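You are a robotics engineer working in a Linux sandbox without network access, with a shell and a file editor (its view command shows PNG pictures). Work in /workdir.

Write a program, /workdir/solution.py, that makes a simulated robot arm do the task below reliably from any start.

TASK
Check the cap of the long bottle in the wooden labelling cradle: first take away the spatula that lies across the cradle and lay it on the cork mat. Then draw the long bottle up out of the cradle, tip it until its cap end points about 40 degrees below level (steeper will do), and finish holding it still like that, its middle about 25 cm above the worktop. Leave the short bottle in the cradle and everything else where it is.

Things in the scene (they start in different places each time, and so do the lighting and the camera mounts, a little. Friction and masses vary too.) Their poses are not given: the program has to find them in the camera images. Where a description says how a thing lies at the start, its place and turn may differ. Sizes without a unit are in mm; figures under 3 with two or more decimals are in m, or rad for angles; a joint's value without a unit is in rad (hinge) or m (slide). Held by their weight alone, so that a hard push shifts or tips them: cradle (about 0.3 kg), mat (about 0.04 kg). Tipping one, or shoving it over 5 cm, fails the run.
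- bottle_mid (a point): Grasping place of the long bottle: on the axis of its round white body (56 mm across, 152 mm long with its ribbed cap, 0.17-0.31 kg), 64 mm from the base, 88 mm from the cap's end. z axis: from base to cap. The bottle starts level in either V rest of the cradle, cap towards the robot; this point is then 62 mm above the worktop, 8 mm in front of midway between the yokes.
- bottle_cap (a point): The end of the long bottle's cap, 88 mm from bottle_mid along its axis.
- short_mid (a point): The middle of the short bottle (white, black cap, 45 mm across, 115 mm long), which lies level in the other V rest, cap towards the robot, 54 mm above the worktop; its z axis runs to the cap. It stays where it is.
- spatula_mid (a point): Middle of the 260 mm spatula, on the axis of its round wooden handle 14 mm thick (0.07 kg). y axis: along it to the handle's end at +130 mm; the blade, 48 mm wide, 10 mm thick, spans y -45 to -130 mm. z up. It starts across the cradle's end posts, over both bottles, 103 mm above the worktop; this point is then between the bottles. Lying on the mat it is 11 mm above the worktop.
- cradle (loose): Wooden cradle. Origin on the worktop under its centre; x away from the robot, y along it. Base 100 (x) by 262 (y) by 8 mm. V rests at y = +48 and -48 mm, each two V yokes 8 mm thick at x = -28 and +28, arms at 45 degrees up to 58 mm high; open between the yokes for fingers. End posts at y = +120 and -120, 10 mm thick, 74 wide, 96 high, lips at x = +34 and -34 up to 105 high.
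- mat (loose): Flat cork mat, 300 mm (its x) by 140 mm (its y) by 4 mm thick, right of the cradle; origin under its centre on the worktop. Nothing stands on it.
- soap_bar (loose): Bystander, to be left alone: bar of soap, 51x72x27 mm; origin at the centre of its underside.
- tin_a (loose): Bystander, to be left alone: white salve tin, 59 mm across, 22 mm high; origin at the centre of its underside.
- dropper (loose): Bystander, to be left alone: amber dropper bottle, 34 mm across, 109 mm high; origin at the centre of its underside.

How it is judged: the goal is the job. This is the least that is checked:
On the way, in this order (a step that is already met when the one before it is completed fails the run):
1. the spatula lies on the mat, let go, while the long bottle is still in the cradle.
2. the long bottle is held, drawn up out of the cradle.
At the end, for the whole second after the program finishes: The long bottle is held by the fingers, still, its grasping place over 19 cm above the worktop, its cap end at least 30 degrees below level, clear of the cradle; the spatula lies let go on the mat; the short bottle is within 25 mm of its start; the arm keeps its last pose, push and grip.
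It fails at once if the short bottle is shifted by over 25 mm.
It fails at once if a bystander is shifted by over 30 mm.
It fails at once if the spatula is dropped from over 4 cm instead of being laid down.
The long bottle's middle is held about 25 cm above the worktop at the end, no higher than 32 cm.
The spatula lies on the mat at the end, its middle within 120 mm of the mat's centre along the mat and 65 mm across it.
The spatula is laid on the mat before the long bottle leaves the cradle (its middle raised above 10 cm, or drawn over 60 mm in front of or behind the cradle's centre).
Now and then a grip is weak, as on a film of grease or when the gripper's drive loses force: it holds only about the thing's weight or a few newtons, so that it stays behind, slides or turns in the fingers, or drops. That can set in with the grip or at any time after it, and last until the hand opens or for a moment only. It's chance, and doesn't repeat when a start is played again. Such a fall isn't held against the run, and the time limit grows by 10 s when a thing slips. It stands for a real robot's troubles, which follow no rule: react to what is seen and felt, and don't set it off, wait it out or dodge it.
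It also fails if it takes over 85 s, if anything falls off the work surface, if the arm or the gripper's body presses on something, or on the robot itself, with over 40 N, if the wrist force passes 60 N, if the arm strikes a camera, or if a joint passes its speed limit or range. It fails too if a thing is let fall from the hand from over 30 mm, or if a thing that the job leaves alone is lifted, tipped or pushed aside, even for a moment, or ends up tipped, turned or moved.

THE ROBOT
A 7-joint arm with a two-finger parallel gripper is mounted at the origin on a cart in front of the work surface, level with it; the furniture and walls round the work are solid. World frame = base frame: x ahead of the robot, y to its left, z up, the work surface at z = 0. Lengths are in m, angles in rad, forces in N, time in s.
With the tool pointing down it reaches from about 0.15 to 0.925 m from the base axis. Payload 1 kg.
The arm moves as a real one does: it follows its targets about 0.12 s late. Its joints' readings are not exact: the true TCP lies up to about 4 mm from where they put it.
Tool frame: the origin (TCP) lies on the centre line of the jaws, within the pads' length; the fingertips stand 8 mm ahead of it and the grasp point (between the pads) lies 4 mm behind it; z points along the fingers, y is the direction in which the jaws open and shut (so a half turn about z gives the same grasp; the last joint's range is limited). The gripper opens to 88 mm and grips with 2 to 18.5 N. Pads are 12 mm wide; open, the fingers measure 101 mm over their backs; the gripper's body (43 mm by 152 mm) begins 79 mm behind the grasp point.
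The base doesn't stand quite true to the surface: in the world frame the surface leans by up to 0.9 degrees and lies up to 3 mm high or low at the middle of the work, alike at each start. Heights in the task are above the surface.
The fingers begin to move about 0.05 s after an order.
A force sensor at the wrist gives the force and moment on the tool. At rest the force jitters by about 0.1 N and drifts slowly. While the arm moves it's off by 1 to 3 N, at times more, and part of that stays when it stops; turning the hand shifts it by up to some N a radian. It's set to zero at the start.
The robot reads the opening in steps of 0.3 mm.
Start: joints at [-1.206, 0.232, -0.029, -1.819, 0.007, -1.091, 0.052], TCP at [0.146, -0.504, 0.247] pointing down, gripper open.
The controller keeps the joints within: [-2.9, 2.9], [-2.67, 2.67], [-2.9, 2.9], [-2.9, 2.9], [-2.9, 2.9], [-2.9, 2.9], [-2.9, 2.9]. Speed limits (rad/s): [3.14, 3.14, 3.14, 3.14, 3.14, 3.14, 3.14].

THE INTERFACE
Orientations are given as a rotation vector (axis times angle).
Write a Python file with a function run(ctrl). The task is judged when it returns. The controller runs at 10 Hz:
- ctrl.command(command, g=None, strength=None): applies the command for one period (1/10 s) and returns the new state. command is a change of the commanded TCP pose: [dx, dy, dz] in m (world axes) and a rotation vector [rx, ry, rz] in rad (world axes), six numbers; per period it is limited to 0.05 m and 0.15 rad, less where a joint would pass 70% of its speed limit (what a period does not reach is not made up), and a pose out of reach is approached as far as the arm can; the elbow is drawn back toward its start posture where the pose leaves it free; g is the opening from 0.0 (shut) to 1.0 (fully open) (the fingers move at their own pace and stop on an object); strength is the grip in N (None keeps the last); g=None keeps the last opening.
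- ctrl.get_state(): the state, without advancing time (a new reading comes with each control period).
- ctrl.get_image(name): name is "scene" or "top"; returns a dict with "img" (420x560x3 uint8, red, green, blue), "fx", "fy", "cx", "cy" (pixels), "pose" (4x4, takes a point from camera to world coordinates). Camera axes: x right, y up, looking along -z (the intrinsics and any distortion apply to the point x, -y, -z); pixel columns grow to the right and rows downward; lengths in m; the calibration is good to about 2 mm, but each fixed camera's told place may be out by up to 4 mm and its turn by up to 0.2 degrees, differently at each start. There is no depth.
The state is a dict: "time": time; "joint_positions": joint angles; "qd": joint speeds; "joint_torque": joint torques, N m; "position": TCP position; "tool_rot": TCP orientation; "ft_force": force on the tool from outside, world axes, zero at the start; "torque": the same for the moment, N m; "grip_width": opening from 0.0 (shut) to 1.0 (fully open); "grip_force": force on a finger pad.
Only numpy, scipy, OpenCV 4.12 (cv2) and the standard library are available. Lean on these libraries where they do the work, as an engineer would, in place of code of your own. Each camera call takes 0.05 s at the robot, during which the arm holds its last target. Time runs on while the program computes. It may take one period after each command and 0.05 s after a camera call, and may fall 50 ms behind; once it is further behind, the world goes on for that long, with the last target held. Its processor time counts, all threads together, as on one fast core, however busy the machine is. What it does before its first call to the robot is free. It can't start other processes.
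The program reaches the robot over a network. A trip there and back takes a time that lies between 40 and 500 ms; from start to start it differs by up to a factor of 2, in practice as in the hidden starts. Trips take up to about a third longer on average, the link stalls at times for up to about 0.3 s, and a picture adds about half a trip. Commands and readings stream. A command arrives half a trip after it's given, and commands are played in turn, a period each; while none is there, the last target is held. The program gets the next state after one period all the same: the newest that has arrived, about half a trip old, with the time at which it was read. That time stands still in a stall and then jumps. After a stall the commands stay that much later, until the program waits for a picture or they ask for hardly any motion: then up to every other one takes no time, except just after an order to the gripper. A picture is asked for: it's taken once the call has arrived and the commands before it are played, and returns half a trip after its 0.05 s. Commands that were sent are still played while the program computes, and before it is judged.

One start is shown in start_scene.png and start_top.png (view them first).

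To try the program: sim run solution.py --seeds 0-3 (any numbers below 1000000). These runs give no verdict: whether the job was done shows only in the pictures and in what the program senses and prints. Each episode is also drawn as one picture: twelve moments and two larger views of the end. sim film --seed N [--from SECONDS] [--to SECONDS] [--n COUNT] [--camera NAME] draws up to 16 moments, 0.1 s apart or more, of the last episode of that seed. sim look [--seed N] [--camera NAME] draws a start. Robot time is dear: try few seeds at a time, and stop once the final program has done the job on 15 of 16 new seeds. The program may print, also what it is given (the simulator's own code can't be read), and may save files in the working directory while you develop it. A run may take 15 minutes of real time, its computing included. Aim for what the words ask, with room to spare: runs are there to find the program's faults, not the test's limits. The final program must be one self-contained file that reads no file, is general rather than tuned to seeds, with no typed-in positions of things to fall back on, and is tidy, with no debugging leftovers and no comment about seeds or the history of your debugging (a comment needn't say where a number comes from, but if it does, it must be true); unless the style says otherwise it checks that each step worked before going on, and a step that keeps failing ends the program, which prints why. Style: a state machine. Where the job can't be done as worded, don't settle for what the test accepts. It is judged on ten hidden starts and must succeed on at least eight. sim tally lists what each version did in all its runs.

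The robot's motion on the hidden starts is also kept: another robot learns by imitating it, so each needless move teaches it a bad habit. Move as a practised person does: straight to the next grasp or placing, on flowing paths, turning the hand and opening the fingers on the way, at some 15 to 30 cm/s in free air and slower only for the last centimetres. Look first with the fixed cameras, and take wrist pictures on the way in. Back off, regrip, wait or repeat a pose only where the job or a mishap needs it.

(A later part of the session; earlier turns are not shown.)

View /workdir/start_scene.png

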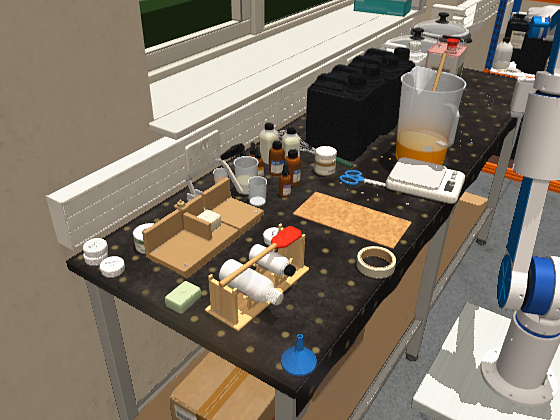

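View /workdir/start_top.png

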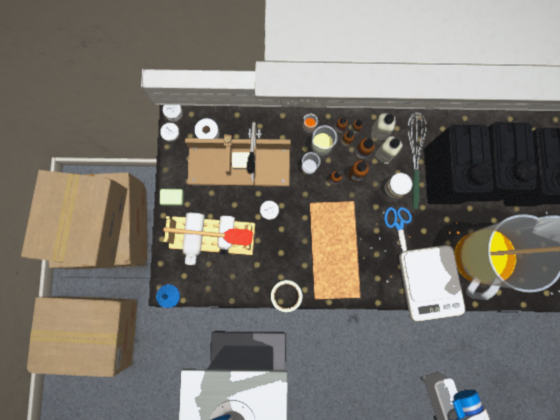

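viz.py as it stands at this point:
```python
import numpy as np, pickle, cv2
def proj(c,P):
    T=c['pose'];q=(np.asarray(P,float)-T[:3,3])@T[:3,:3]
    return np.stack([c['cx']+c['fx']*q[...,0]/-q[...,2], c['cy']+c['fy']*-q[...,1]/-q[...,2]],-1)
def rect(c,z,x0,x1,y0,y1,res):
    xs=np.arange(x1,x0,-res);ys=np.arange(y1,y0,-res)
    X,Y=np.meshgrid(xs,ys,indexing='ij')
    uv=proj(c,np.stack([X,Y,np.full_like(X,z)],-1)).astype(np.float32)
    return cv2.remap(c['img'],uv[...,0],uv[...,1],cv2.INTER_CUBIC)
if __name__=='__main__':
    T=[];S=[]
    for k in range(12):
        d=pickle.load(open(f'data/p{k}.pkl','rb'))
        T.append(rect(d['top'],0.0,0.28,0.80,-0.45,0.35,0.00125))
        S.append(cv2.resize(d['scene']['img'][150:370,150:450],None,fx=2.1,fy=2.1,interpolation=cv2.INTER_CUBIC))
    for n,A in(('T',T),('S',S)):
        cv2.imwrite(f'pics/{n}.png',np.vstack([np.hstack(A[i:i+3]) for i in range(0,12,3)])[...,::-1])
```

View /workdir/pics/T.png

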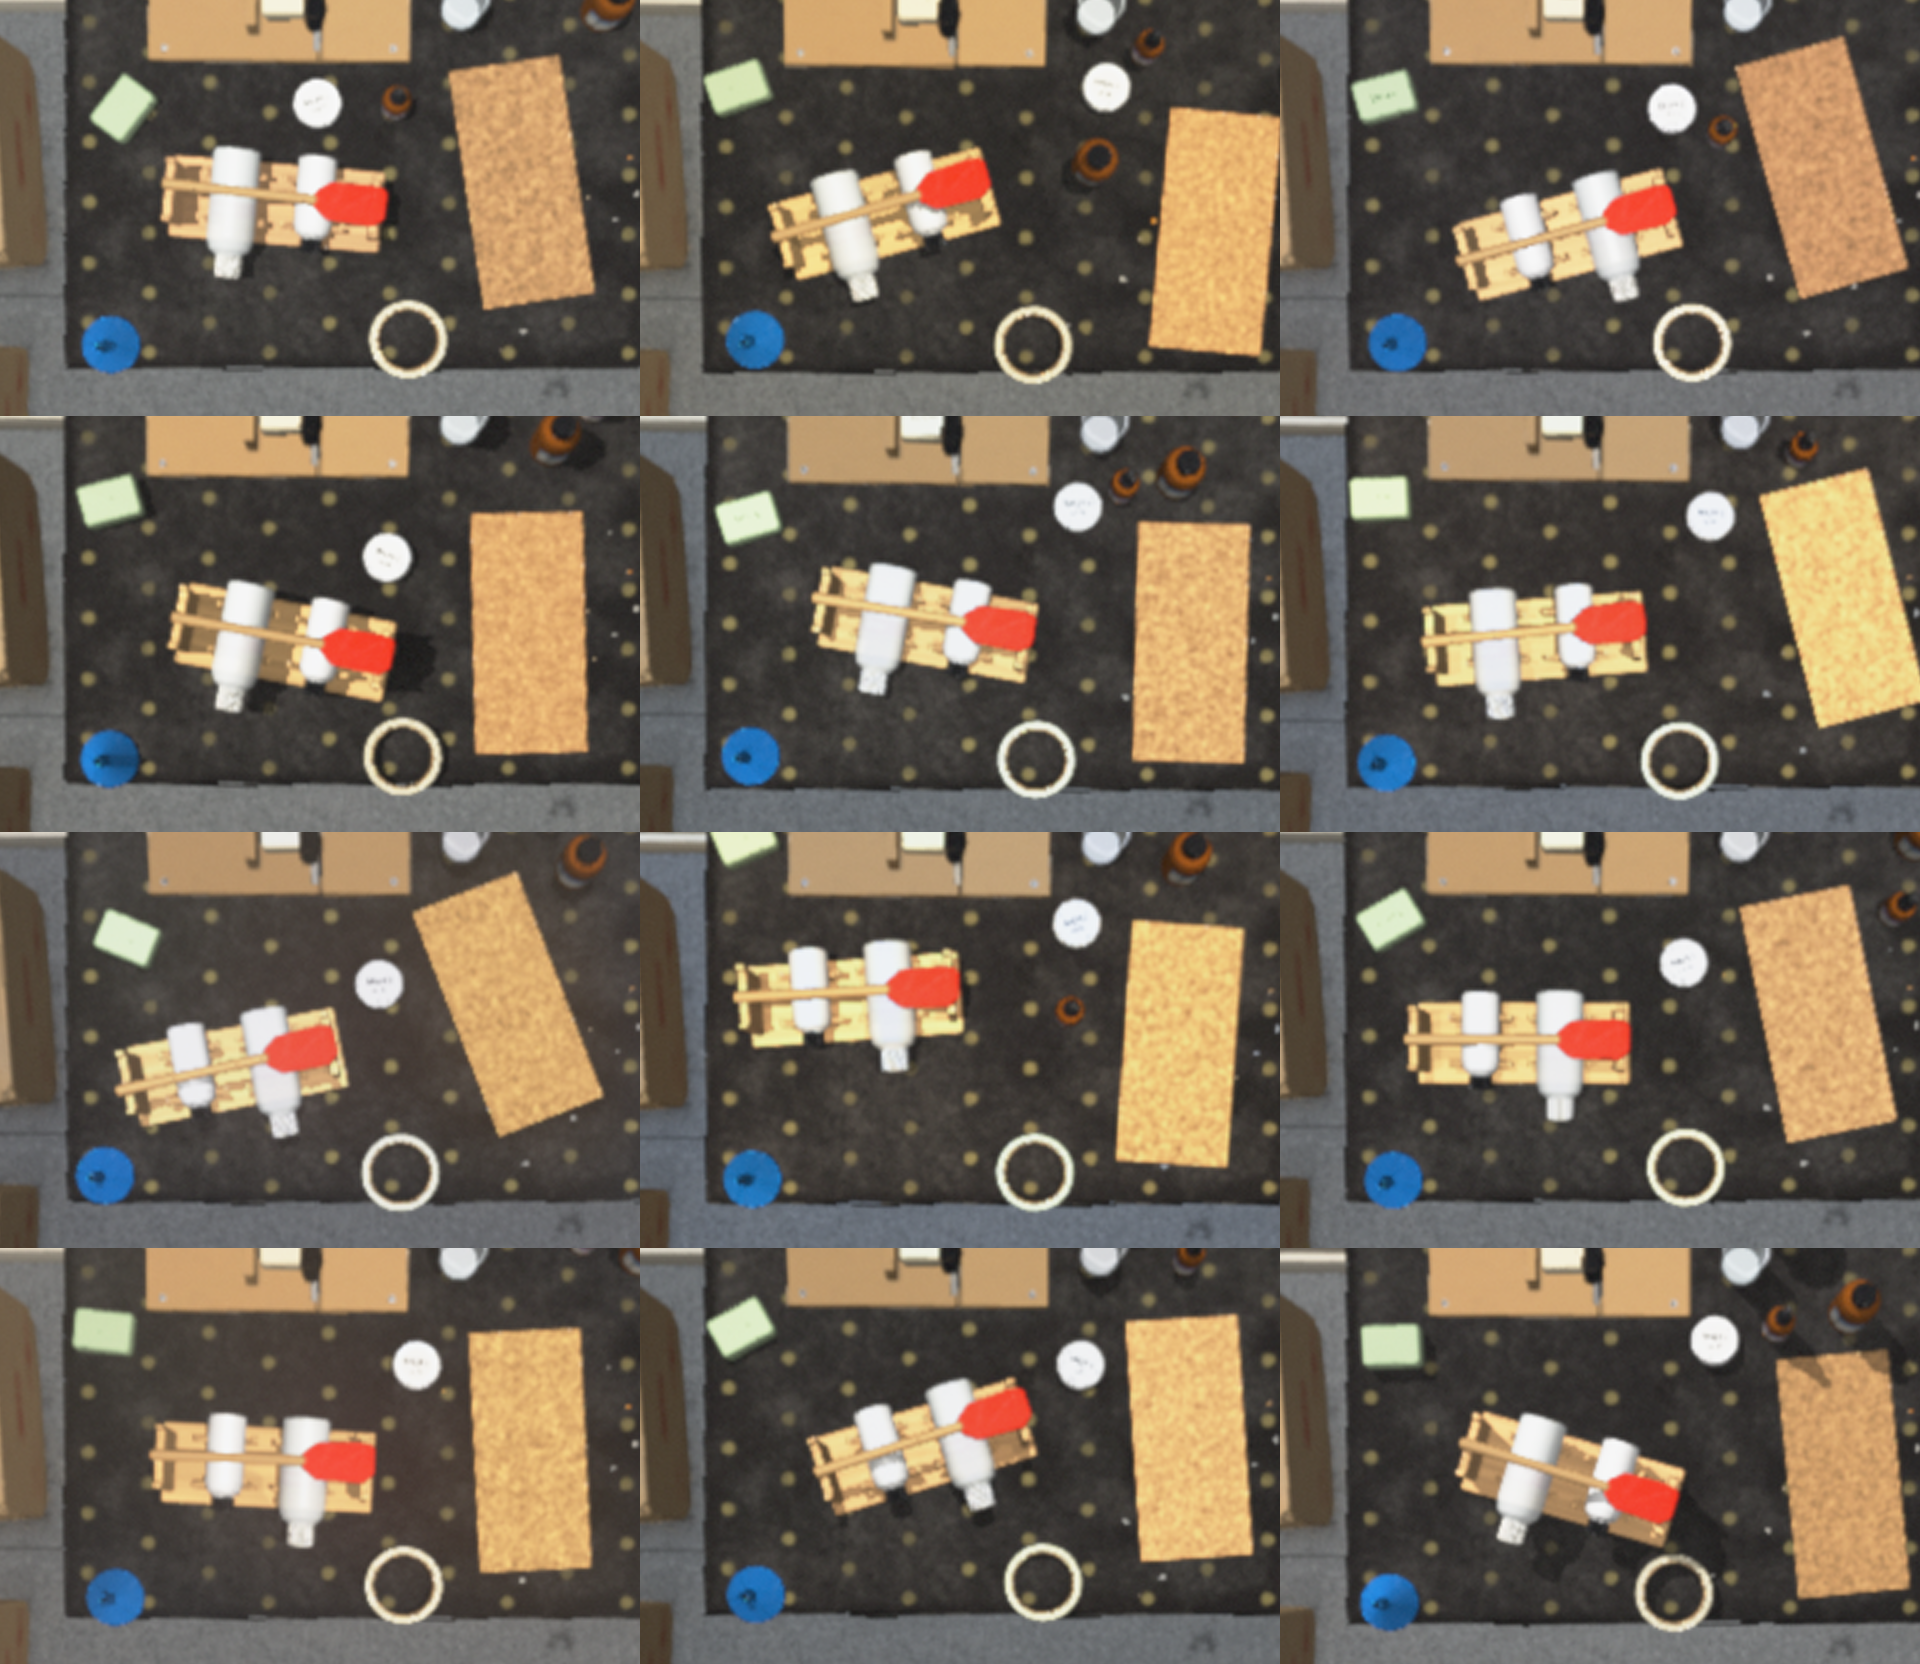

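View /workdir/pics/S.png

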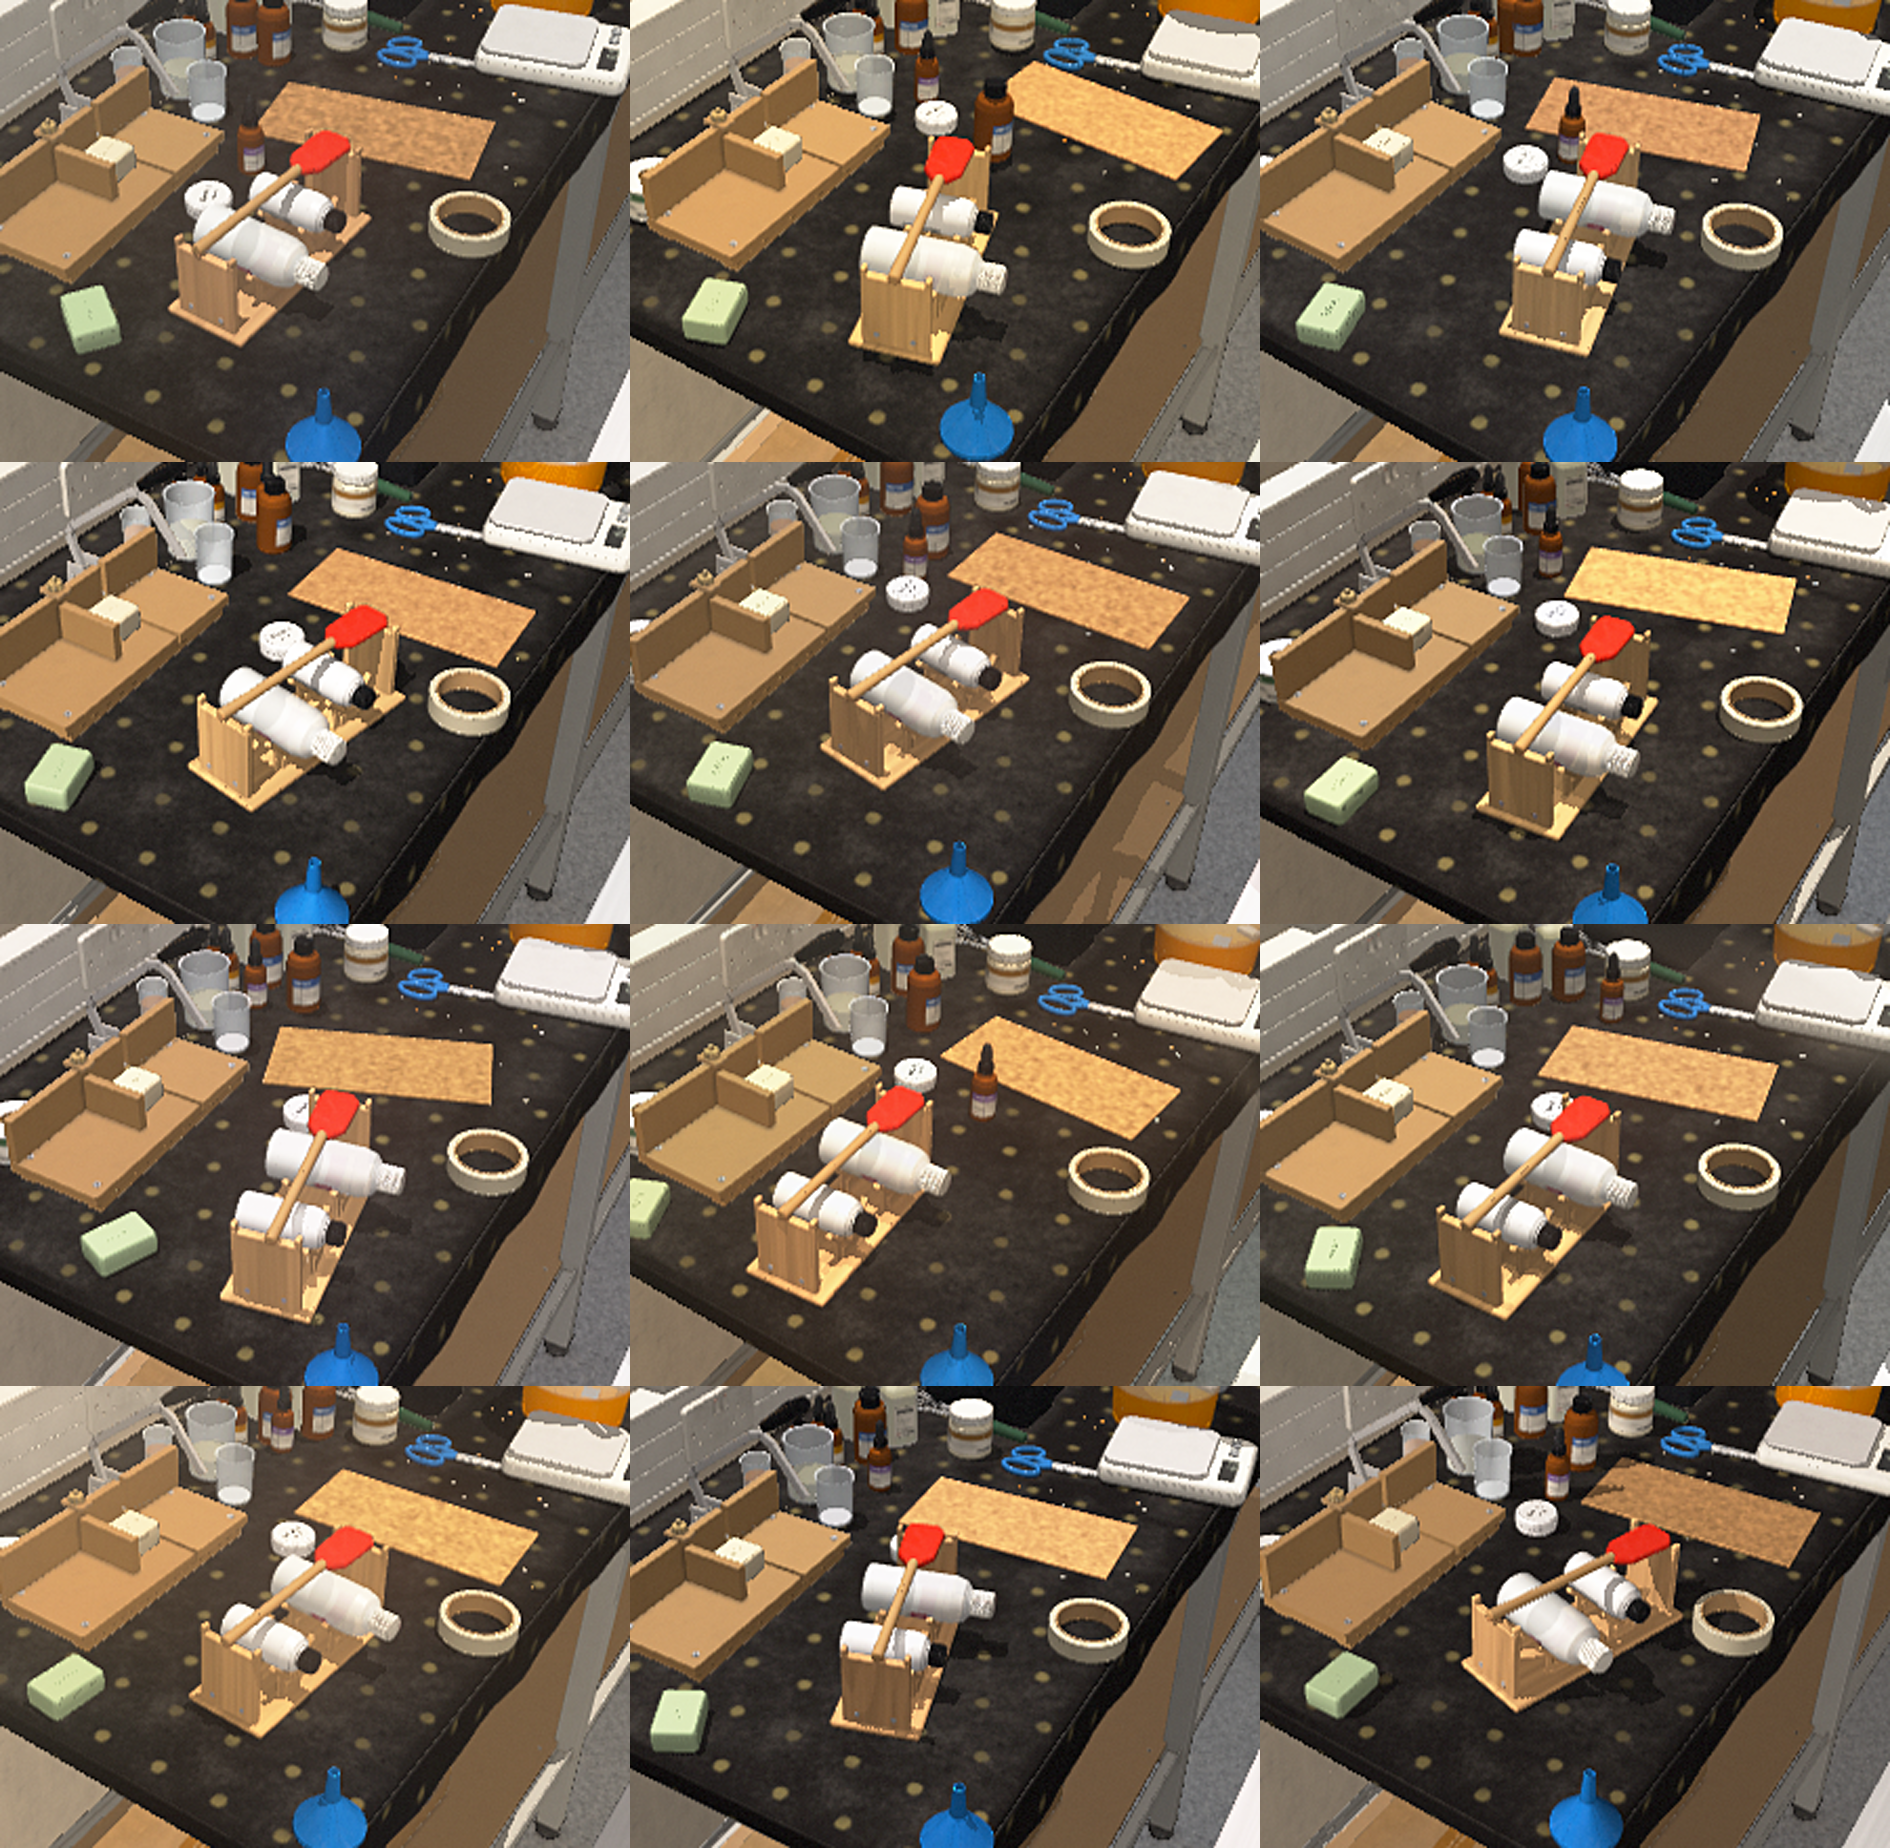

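```bash
cd /workdir; cat > v2.py <<'E'
from viz import *
out=[]
for k,(x,y) in ((8,(0.53,0.05)),(11,(0.5,0.0))):
    d=pickle.load(open(f'data/p{k}.pkl','rb'))
    a=rect(d['top'],0.062,x-0.15,x+0.1,y-0.18,y+0.18,0.0004)
    b=rect(d['top'],0.103,x-0.15,x+0.1,y-0.18,y+0.18,0.0004)
    uv=proj(d['scene'],[x,y,0.06]).astype(int)
    c=cv2.resize(d['scene']['img'][uv[1]-52:uv[1]+52,uv[0]-75:uv[0]+75],(a.shape[1],a.shape[0]),interpolation=cv2.INTER_NEAREST)
    out.append(np.hstack([b,c]))
h=min(o.shape[1] for o in out)
cv2.imwrite('pics/z.png',np.vstack([o[:,:h] for o in out])[...,::-1])
for k in range(12):
    d=pickle.load(open(f'data/p{k}.pkl','rb'))
    print(k,d['state']['position'].round(4), np.abs(d['top']['img'].astype(int)-d['top2']['img']).mean(), d['top'].keys())
E
python3 v2.py
```

View /workdir/pics/z.png

```text
0 [ 0.1454 -0.5039  0.2458] 0.8154846938775511 dict_keys(['img', 'fx', 'fy', 'cx', 'cy', 'pose'])
1 [ 0.1454 -0.5039  0.2458] 0.8623044217687075 dict_keys(['img', 'fx', 'fy', 'cx', 'cy', 'pose'])
2 [ 0.1454 -0.5039  0.2458] 0.8634141156462585 dict_keys(['img', 'fx', 'fy', 'cx', 'cy', 'pose'])
3 [ 0.1454 -0.5039  0.2458] 0.8570847505668934 dict_keys(['img', 'fx', 'fy', 'cx', 'cy', 'pose'])
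4 [ 0.1454 -0.5039  0.2458] 0.8775963718820862 dict_keys(['img', 'fx', 'fy', 'cx', 'cy', 'pose'])
5 [ 0.1454 -0.5039  0.2458] 0.8813208616780045 dict_keys(['img', 'fx', 'fy', 'cx', 'cy', 'pose'])
6 [ 0.1454 -0.5039  0.2458] 0.8538803854875283 dict_keys(['img', 'fx', 'fy', 'cx', 'cy', 'pose'])
7 [ 0.1454 -0.5039  0.2458] 0.8797845804988662 dict_keys(['img', 'fx', 'fy', 'cx', 'cy', 'pose'])
8 [ 0.1454 -0.5039  0.2458] 0.8920804988662131 dict_keys(['img', 'fx', 'fy', 'cx', 'cy', 'pose'])
9 [ 0.1454 -0.5039  0.2458] 0.83578089569161 dict_keys(['img', 'fx', 'fy', 'cx', 'cy', 'pose'])
10 [ 0.1454 -0.5039  0.2458] 0.9025836167800454 dict_keys(['img', 'fx', 'fy', 'cx', 'cy', 'pose'])
11 [ 0.1454 -0.5039  0.2458] 0.8576799886621315 dict_keys(['img', 'fx', 'fy', 'cx', 'cy', 'pose'])
```

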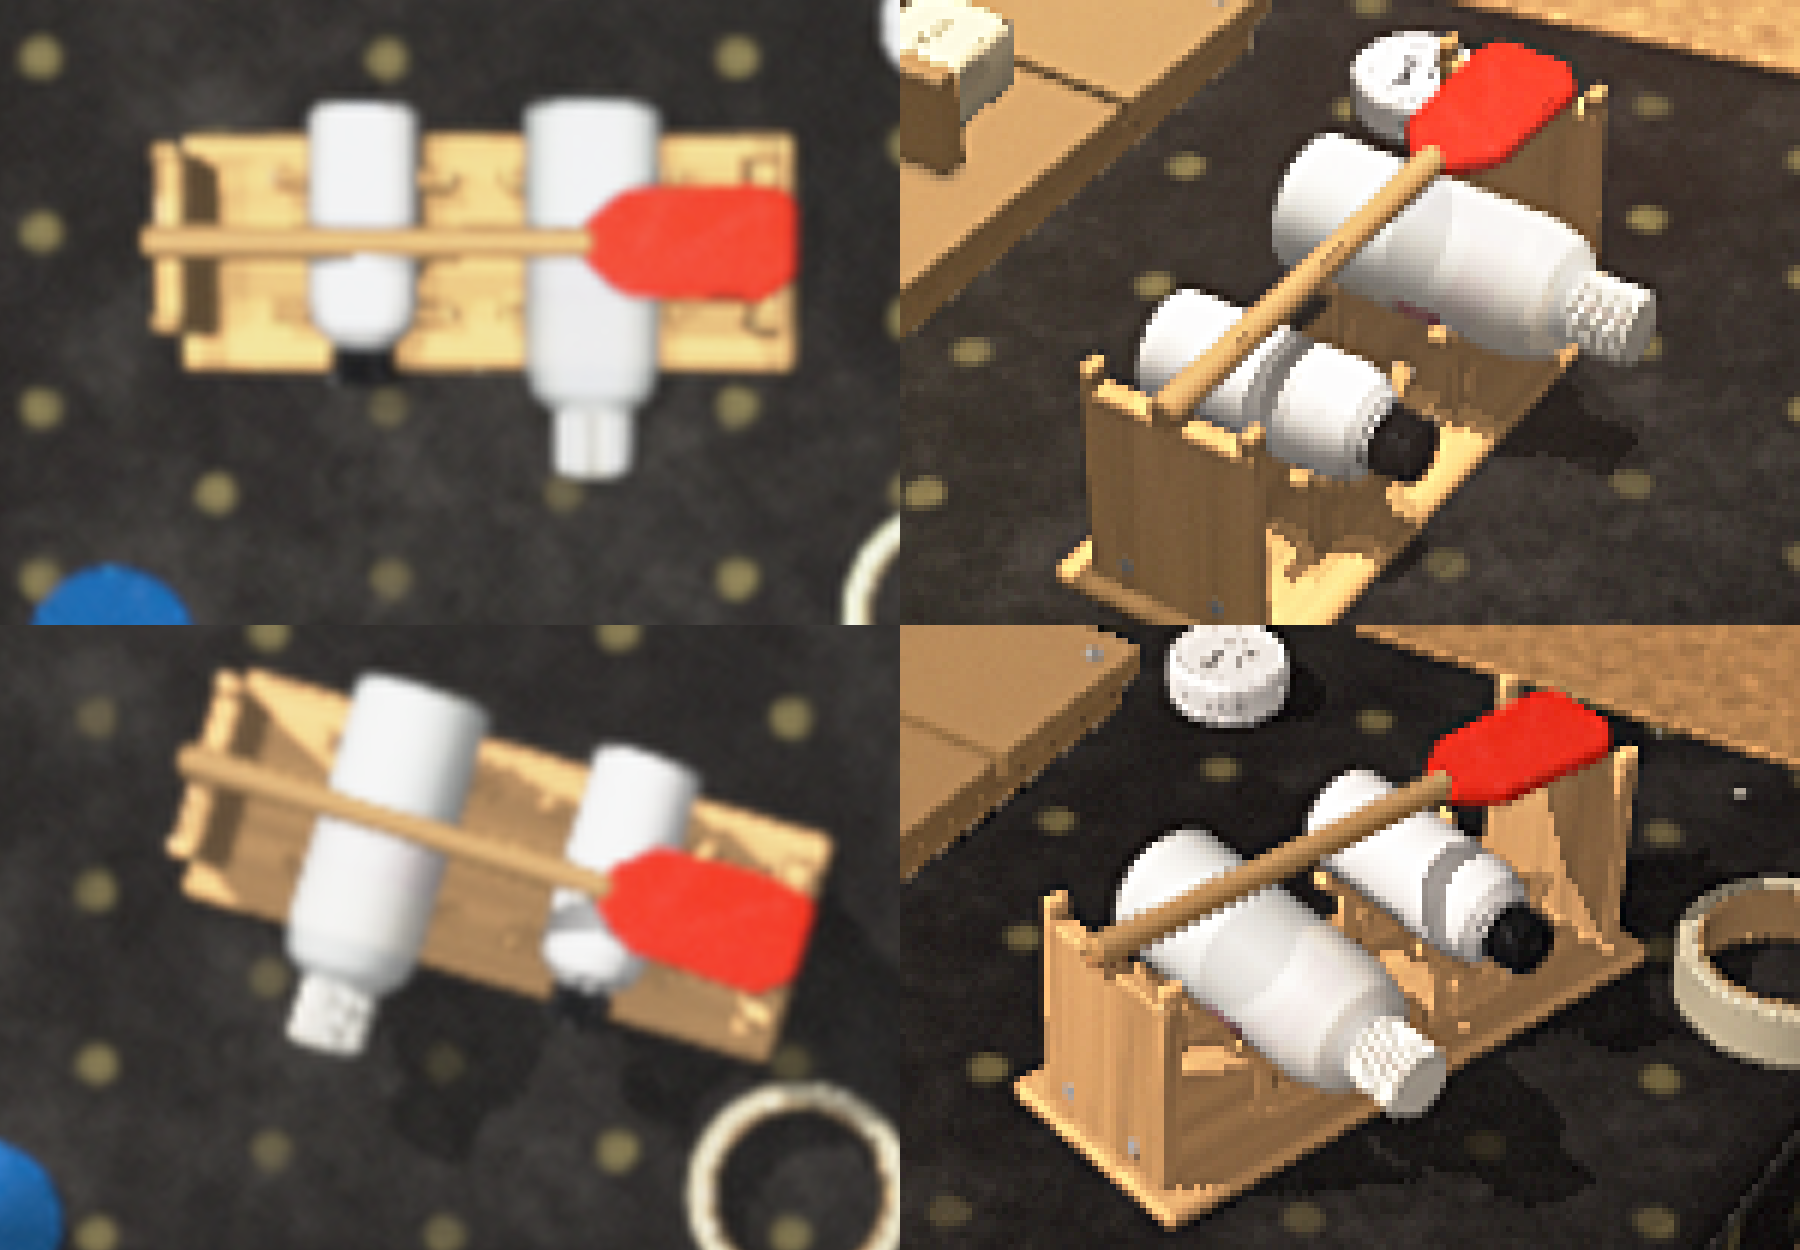

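```bash
cd /workdir; cat > v3.py <<'E'
from viz import *
def ev(img):
    r,g,b=img.astype(np.float32).transpose(2,0,1)
    white=np.clip((b-np.abs(r-b)-np.abs(g-b)*0.3-80)/35,-1,1)
    red=np.clip((r-1.9*g-10)/40,-1,1)
    red=np.minimum(red,np.clip((r-g-75)/30,-1,1))
    wood=np.minimum(np.clip(((r-b)/(r+25)-0.2)/0.1,-1,1),-red)
    return white,red,wood
rows=[]
for k in (0,5,7,11):
    d=pickle.load(open(f'data/p{k}.pkl','rb'))
    r=[]
    for n,sl in (('top',np.s_[120:320,140:400]),('scene',np.s_[150:350,170:430])):
        im=d[n]['img'][sl]
        w,rd,wd=ev(im)
        r+= [im,(np.stack([rd,wd,w],-1)*127+128).astype(np.uint8)]
    rows.append(np.hstack(r))
cv2.imwrite('pics/z.png',cv2.resize(np.vstack(rows)[...,::-1],None,fx=1.8,fy=1.8))
E
python3 v3.py
```

View /workdir/pics/z.png

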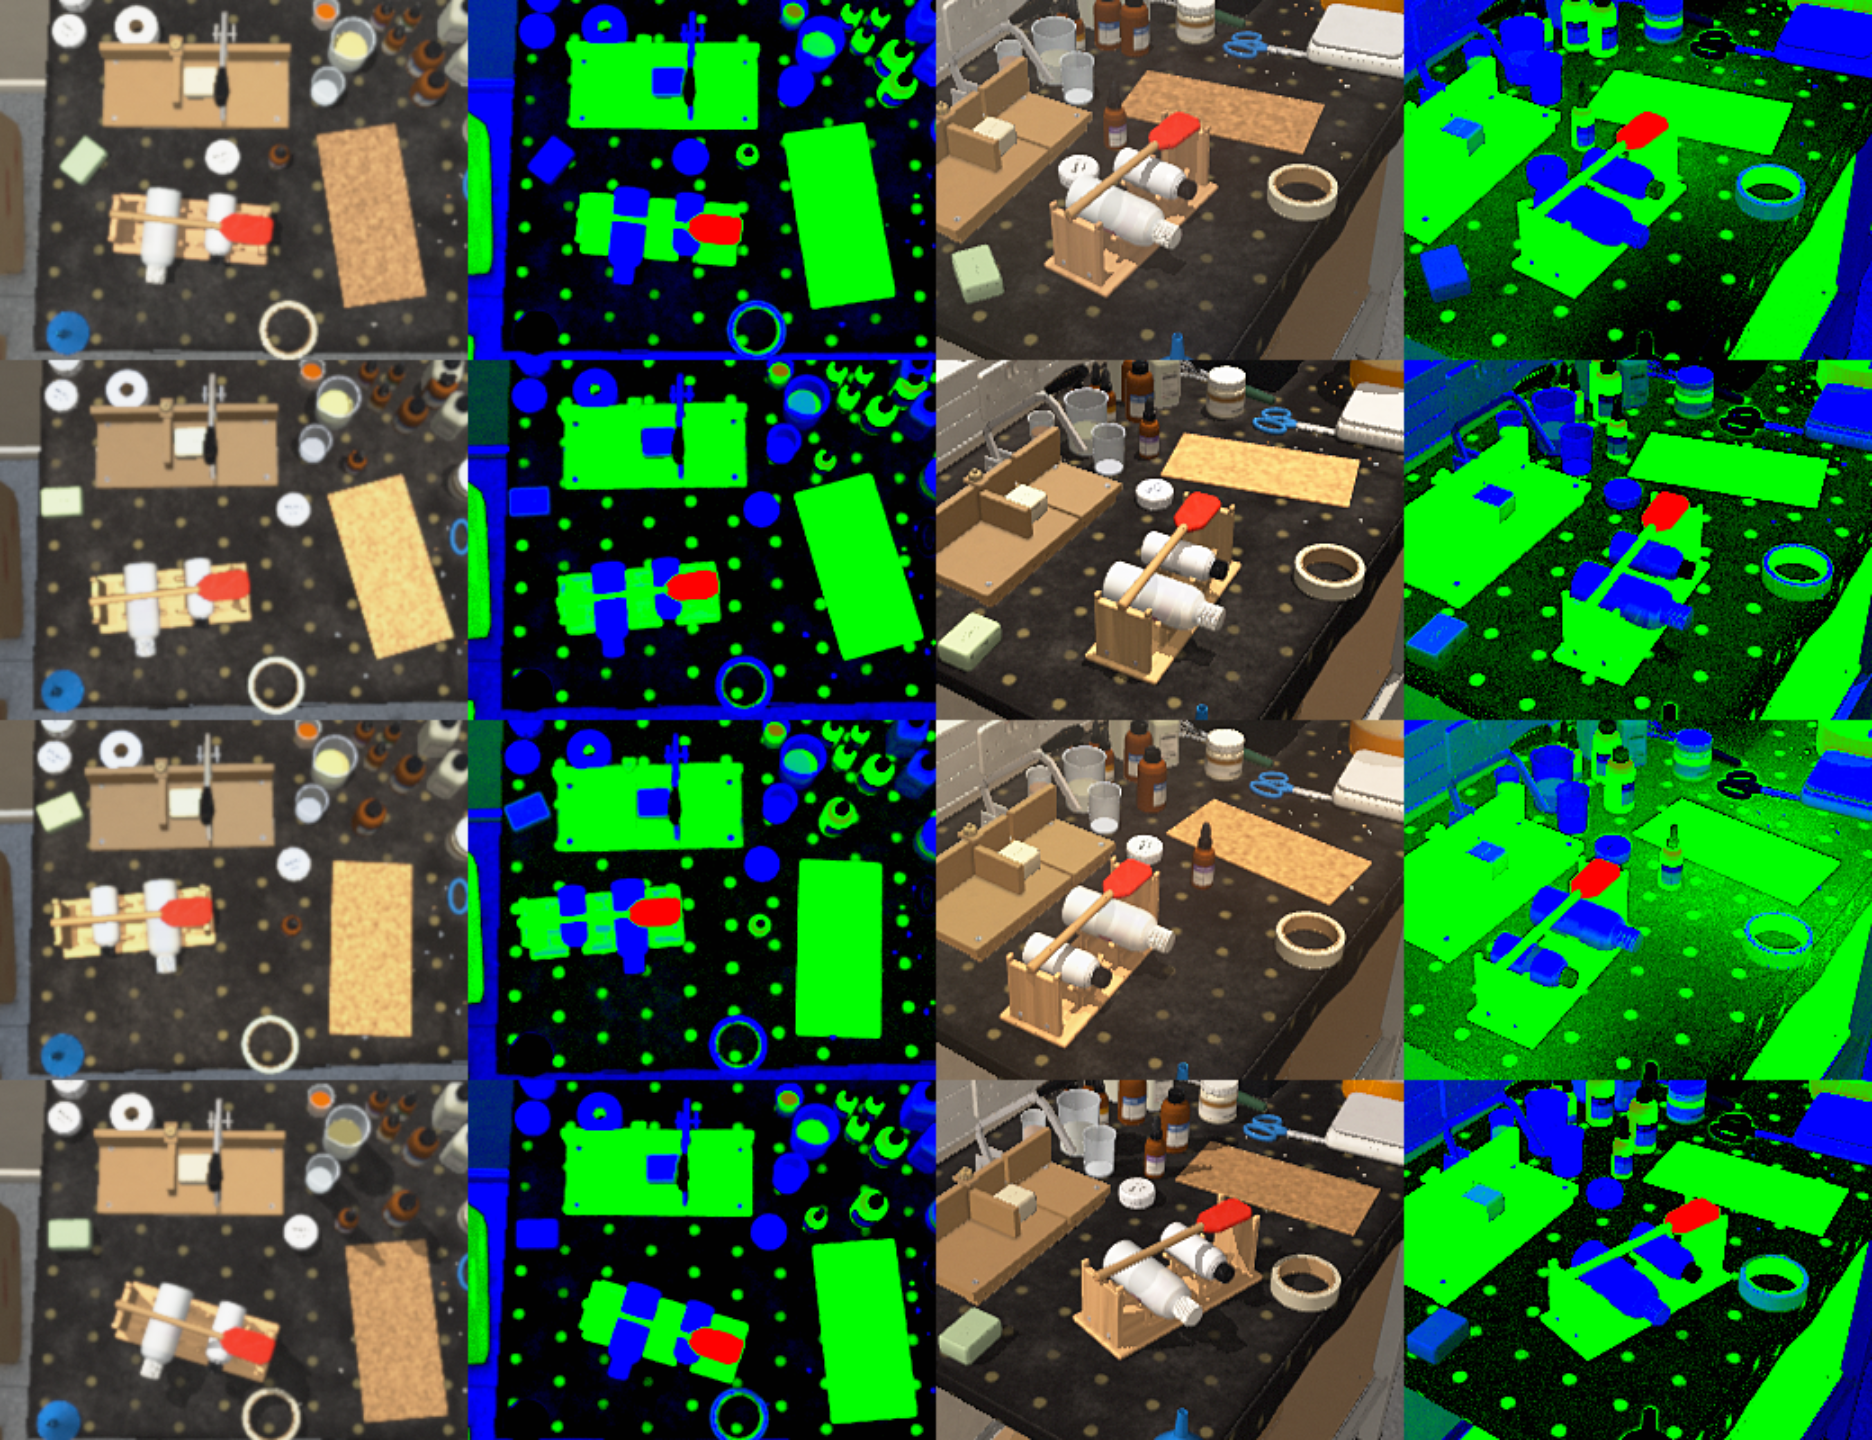

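```bash
cd /workdir; cat > perc.py <<'E'
import cv2
import numpy as np
from scipy.ndimage import map_coordinates
from scipy.optimize import minimize
from scipy.spatial.transform import Rotation

def rings(profile):
    a = np.linspace(0, 2 * np.pi, 16, endpoint=False)
    return np.array([[s, r * np.cos(t), r * np.sin(t)] for s, r in profile for t in a]) / 1000
def slab(outline, h):
    return np.array([[s, side * w, z] for s, w in outline for side in (-1, 1) for z in (-h/2, h/2)]) / 1000

BOTTLE = [("white", rings([(-64, 27), (-62,28), (46, 28), (57, 20)])), ("white", rings([(59, 16), (88, 16)]))]
SHORT = [("white", rings([(-57, 22.5), (28, 22.5), (39, 15)]))]
SPATULA = [("red", slab([(45, 8), (63, 23), (120, 24), (130, 17)], 9)), ("wood", rings([(-130, 7), (45, 7)]))]
MAT = [("wood", slab([(-150, 70), (150, 70)], 4))]

def frame(yaw, pitch=0.0):
    c, s, cp, sp = np.cos(yaw), np.sin(yaw), np.cos(pitch), np.sin(pitch)
    return np.array([[c * cp, -s, -c * sp], [s * cp, c, -s * sp], [sp, 0, cp]])

class View:
    def __init__(self, shot, shift=0):
        self.f = np.array([shot["fx"], -shot["fy"]])
        self.c = np.array([shot["cx"], shot["cy"]])
        self.R, self.eye = shot["pose"][:3, :3], shot["pose"][:3, 3] + shift
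        img = shot["img"].astype(np.float32)
        few = img[::3, ::3].reshape(-1, 3)
        lo, hi = few.min(1), few.max(1)
        pale = few[(lo > 140) & (hi < 250) & (lo > 0.8 * hi)].mean(0)
        r, g, b = (img * (pale.mean() / pale)).transpose(2, 0, 1)
        red = np.clip(np.minimum((r - 1.9 * g - 10) / 40, (r - g - 75) / 30), -1, 1)
        white = np.clip((np.minimum(b, r) - np.abs(r - b) - np.abs(g - b) * 0.5 - 80) / 35, -1, 1)
        wood = np.minimum(np.clip((r - b - 42) / 20, -1, 1), -red)
        self.maps = {"red": red, "white": white, "wood": wood}
        self.sums = {k: np.cumsum(cv2.GaussianBlur(m, (0, 0), 0.7), axis=1) for k, m in self.maps.items()}

    def project(self, pts):
        q = (pts - self.eye) @ self.R
        return self.c + self.f * q[..., :2] / -q[..., 2:]

    def ray(self, uv):
        d = np.append((np.asarray(uv) - self.c) / self.f, -1) @ self.R.T
        return d / np.linalg.norm(d)

    def at_height(self, uv, z):
        d = self.ray(uv)
        return self.eye + d * (z - self.eye[2]) / d[2]

    def cover(self, model, pose):
        R = frame(pose[3], pose[4]); total = area = 0
        t = (np.arange(16)[:, None, None] + 0.5) / 16
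        for colour, pts in model:
            hull = cv2.convexHull(self.project(pts @ R.T + pose[:3]).astype(np.float32))[:, 0].astype(float)
            edge = np.roll(hull, -1, 0) - hull
            p = hull + t * edge
            v = map_coordinates(self.sums[colour], [p[..., 1], p[..., 0] - 0.5], order=1, mode="nearest")
            total += v.mean(0) @ edge[:, 1]
            area += p[..., 0].mean(0) @ edge[:, 1]
        return total, area

STEP = np.array([0.005, 0.005, 0.005, 0.05, 0.05])
def fit(views, model, pose, free):
    pose = np.array(pose, float); free = list(free)
    def at(x):
        p = pose.copy(); p[free] += x * STEP[free]; return p
    def cost(x):
        p = at(x)
        return -sum(v.cover(model, p)[0] for v in views)
    n = len(free)
    res = minimize(cost, np.zeros(n), method="Nelder-Mead", options=dict(initial_simplex=np.vstack([np.zeros(n), np.eye(n)]), xatol=0.04, fatol=1e9, maxfev=60 * n))
    p = at(res.x)
    return p, -res.fun / sum(v.cover(model, p)[1] for v in views)
E
cat > t1.py <<'E'
from perc import *
import pickle,time
np.set_printoptions(precision=1,suppress=True,linewidth=200)
U=np.array([1000,1000,1000,57.3,57.3])
ims=[];D=[]
for k in range(12):
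    d=pickle.load(open(f'data/p{k}.pkl','rb'))
    t0=time.time()
    top,sc=View(d['top']),View(d['scene']); t1=time.time()
    n,l,st,ce=cv2.connectedComponentsWithStats((top.maps['red']>0).astype(np.uint8))
    i=1+np.argmax(st[1:,4]); b=top.at_height(ce[i],0.103)
    c=[np.r_[b-0.09*frame(y)[:,0],y,0] for y in np.arange(0,6.28,0.1)]
    p=max(c,key=lambda p:top.cover(SPATULA,p)[0])
    sp,q=fit([top],SPATULA,p,(0,1,3)); sp2,q2=fit([sc],SPATULA,sp,(0,1,3))
    yaw=sp[3]-np.pi/2
    c=[np.r_[sp[:2]+(frame(yaw)@[0.008,s*0.048,0])[:2],0.062,yaw,0] for s in(-1,1)]
    c.sort(key=lambda p:-top.cover(BOTTLE,p)[0])
    bo,r=fit([top],BOTTLE,c[0],(0,1,3)); bo2,r2=fit([sc],BOTTLE,bo,(0,1,3))
    c[1][2]=0.054
    sh,s=fit([top],SHORT,c[1],(0,1,3)); sh2,s2=fit([sc],SHORT,sh,(0,1,3))
    print(k,'%.2f %.2f'%(t1-t0,time.time()-t1),'sp',sp*U,(sp2-sp)*U,'%.2f %.2f'%(q,q2),'bo',bo*U,(bo2-bo)*U,'%.2f %.2f'%(r,r2),'sh',(sh2-sh)*U, frame(bo[3]).T@(sh-bo)[:3]*1000,'%.1f'%((sh-bo)[3]*57.3), frame(bo[3]).T@(sp-bo)[:3]*1000)
    D.append(np.r_[(sp2-sp)*U,(bo2-bo)*U])
    row=[]
    for v,n,ps in((top,'top',(sp,bo,sh)),(sc,'scene',(sp2,bo2,sh2))):
        uv=v.project(sp[:3]-[0,0,0.03]).astype(int); x0,y0=uv[0]-60,uv[1]-50
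        im=cv2.resize(d[n]['img'][y0:y0+100,x0:x0+120],None,fx=4,fy=4,interpolation=cv2.INTER_CUBIC)
        for m,p in zip((SPATULA,BOTTLE,SHORT),ps):
            for _,pts in m:
                h=cv2.convexHull((((v.project(pts@frame(p[3],p[4]).T+p[:3])-[x0,y0]+0.5)*4-0.5)).round().astype(np.int32))
                cv2.polylines(im,[h],True,(0,200,255),1)
        row.append(im)
    ims.append(np.hstack(row))
print(np.mean(D,0),np.std(D,0))
cv2.imwrite('pics/z.png',np.vstack([np.hstack(ims[i:i+2]) for i in range(0,8,2)])[...,::-1])
E
python3 t1.py
```

View /workdir/pics/z.png

```text
0 0.06 0.09 sp [547.2  -2.  103.  263.5   0. ] [-10.4  11.    0.   -0.9   0. ] 0.76 0.60 bo [541.   53.   62.  175.4   0. ] [-8.2 -2.   0.  -3.7  0. ] 0.83 0.74 sh [-12.1   1.2   0.   -3.2   0. ] [-8.5 95.2 -8. ] -0.6 [-10.6  54.3  41. ]
1 0.04 0.09 sp [535.2  36.9 103.  286.    0. ] [-0.6 10.8  0.   0.2  0. ] 0.76 0.66 bo [513.3  82.7  62.  195.5   0. ] [ 2.9 -4.9  0.  -8.3  0. ] 0.82 0.62 sh [2.2 0.4 0.  0.9 0. ] [-6.1 94.8 -8. ] -1.4 [-8.9 50.  41. ]
2 0.03 0.08 sp [505.6 -16.1 103.  285.7   0. ] [ 1.1  9.   0.  -0.4  0. ] 0.75 0.66 bo [510.7 -60.9  62.  195.6   0. ] [ 3.8  2.   0.  -3.1  0. ] 0.61 0.71 sh [ 4.9 -0.4  0.  -1.9  0. ] [ -7.8 -95.   -8. ] -1.3 [ -7.1 -44.5  41. ]
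3 0.03 0.09 sp [516.3 -12.5 103.  259.6   0. ] [-7.3 17.1  0.  -1.   0. ] 0.76 0.60 bo [517.8  42.4  62.  169.1   0. ] [-6.5  7.6  0.  -1.9  0. ] 0.81 0.72 sh [ 2.   6.2  0.  -2.3  0. ] [-8.1 95.  -8. ] -1.5 [-8.9 54.2 41. ]
4 0.03 0.08 sp [542.3 -13.7 103.  260.7   0. ] [ 5.2  2.4  0.  -0.5  0. ] 0.77 0.60 bo [539.   38.7  62.  169.5   0. ] [ 5.1 -1.9  0.  -1.4  0. ] 0.81 0.71 sh [ 3.9 -1.6  0.  -2.7  0. ] [-9.5 95.  -8. ] -0.2 [-12.8  50.9  41. ]
5 0.03 0.09 sp [522.5  21.3 103.  275.8   0. ] [ 4.4  7.   0.  -0.3  0. ] 0.76 0.63 bo [511.3  72.9  62.  184.2   0. ] [ 4.8 -3.   0.  -3.9  0. ] 0.79 0.60 sh [ 6.6 -0.5  0.  -0.6  0. ] [-4.9 95.7 -8. ] -0.3 [-7.4 52.3 41. ]
6 0.03 0.10 sp [501.1  51.5 103.  282.6   0. ] [ 2.8  4.5  0.  -0.2  0. ] 0.72 0.67 bo [507.4   5.   62.  191.8   0. ] [ 3.7 -0.7  0.  -4.2  0. ] 0.59 0.72 sh [ 3.9 -2.   0.  -2.9  0. ] [ -8.9 -95.1  -8. ] -1.3 [ -3.3 -46.8  41. ]
7 0.03 0.11 sp [586.9  75.5 103.  272.9   0. ] [ 6.3  1.8  0.  -0.1  0. ] 0.78 0.64 bo [585.7  32.3  62.  184.2   0. ] [ 6.2 -2.9  0.  -2.6  0. ] 0.56 0.69 sh [ 6.6 -3.1  0.  -3.2  0. ] [ -7.4 -95.7  -8. ] 0.3 [ -4.4 -43.   41. ]
8 0.04 0.07 sp [533.3  39.9 103.  269.8   0. ] [-6.   9.7  0.  -0.7  0. ] 0.77 0.59 bo [528.4  -3.2  62.  180.2   0. ] [-6.3  2.7  0.  -2.9  0. ] 0.60 0.67 sh [-5.3  2.3  0.  -3.3  0. ] [ -7.2 -95.2  -8. ] -0.1 [ -5.1 -43.1  41. ]
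9 0.03 0.07 sp [528.4  10.7 103.  267.9   0. ] [-1.8  5.8  0.  -0.8  0. ] 0.75 0.63 bo [515.5 -32.9  62.  176.7   0. ] [-2.6  1.2  0.  -2.3  0. ] 0.61 0.74 sh [-1.2  0.6  0.  -4.1  0. ] [ -6.5 -95.2  -8. ] 1.3 [-10.4 -44.2  41. ]
10 0.04 0.11 sp [551.  -11.7 103.  287.9   0. ] [-9.6  5.7  0.  -0.3  0. ] 0.76 0.60 bo [557.6 -54.4  62.  196.8   0. ] [-10.    3.1   0.   -3.3   0. ] 0.62 0.68 sh [ -7.7  -1.8   0.  -10.5   0. ] [ -6.9 -95.1  -8. ] -0.1 [ -6.  -42.8  41. ]
11 0.04 0.09 sp [508.9 -18.3 103.  252.8   0. ] [ 2.6  7.9  0.  -0.6  0. ] 0.76 0.59 bo [516.   32.8  62.  164.1   0. ] [ 1.5  1.5  0.  -1.9  0. ] 0.81 0.73 sh [0.6 2.  0.  0.1 0. ] [-7.9 95.3 -8. ] -1.6 [-7.2 51.1 41. ]
[-1.1  7.7  0.  -0.5  0.  -0.5  0.2  0.  -3.3  0. ] [5.6 4.1 0.  0.3 0.  5.6 3.3 0.  1.7 0. ]
```

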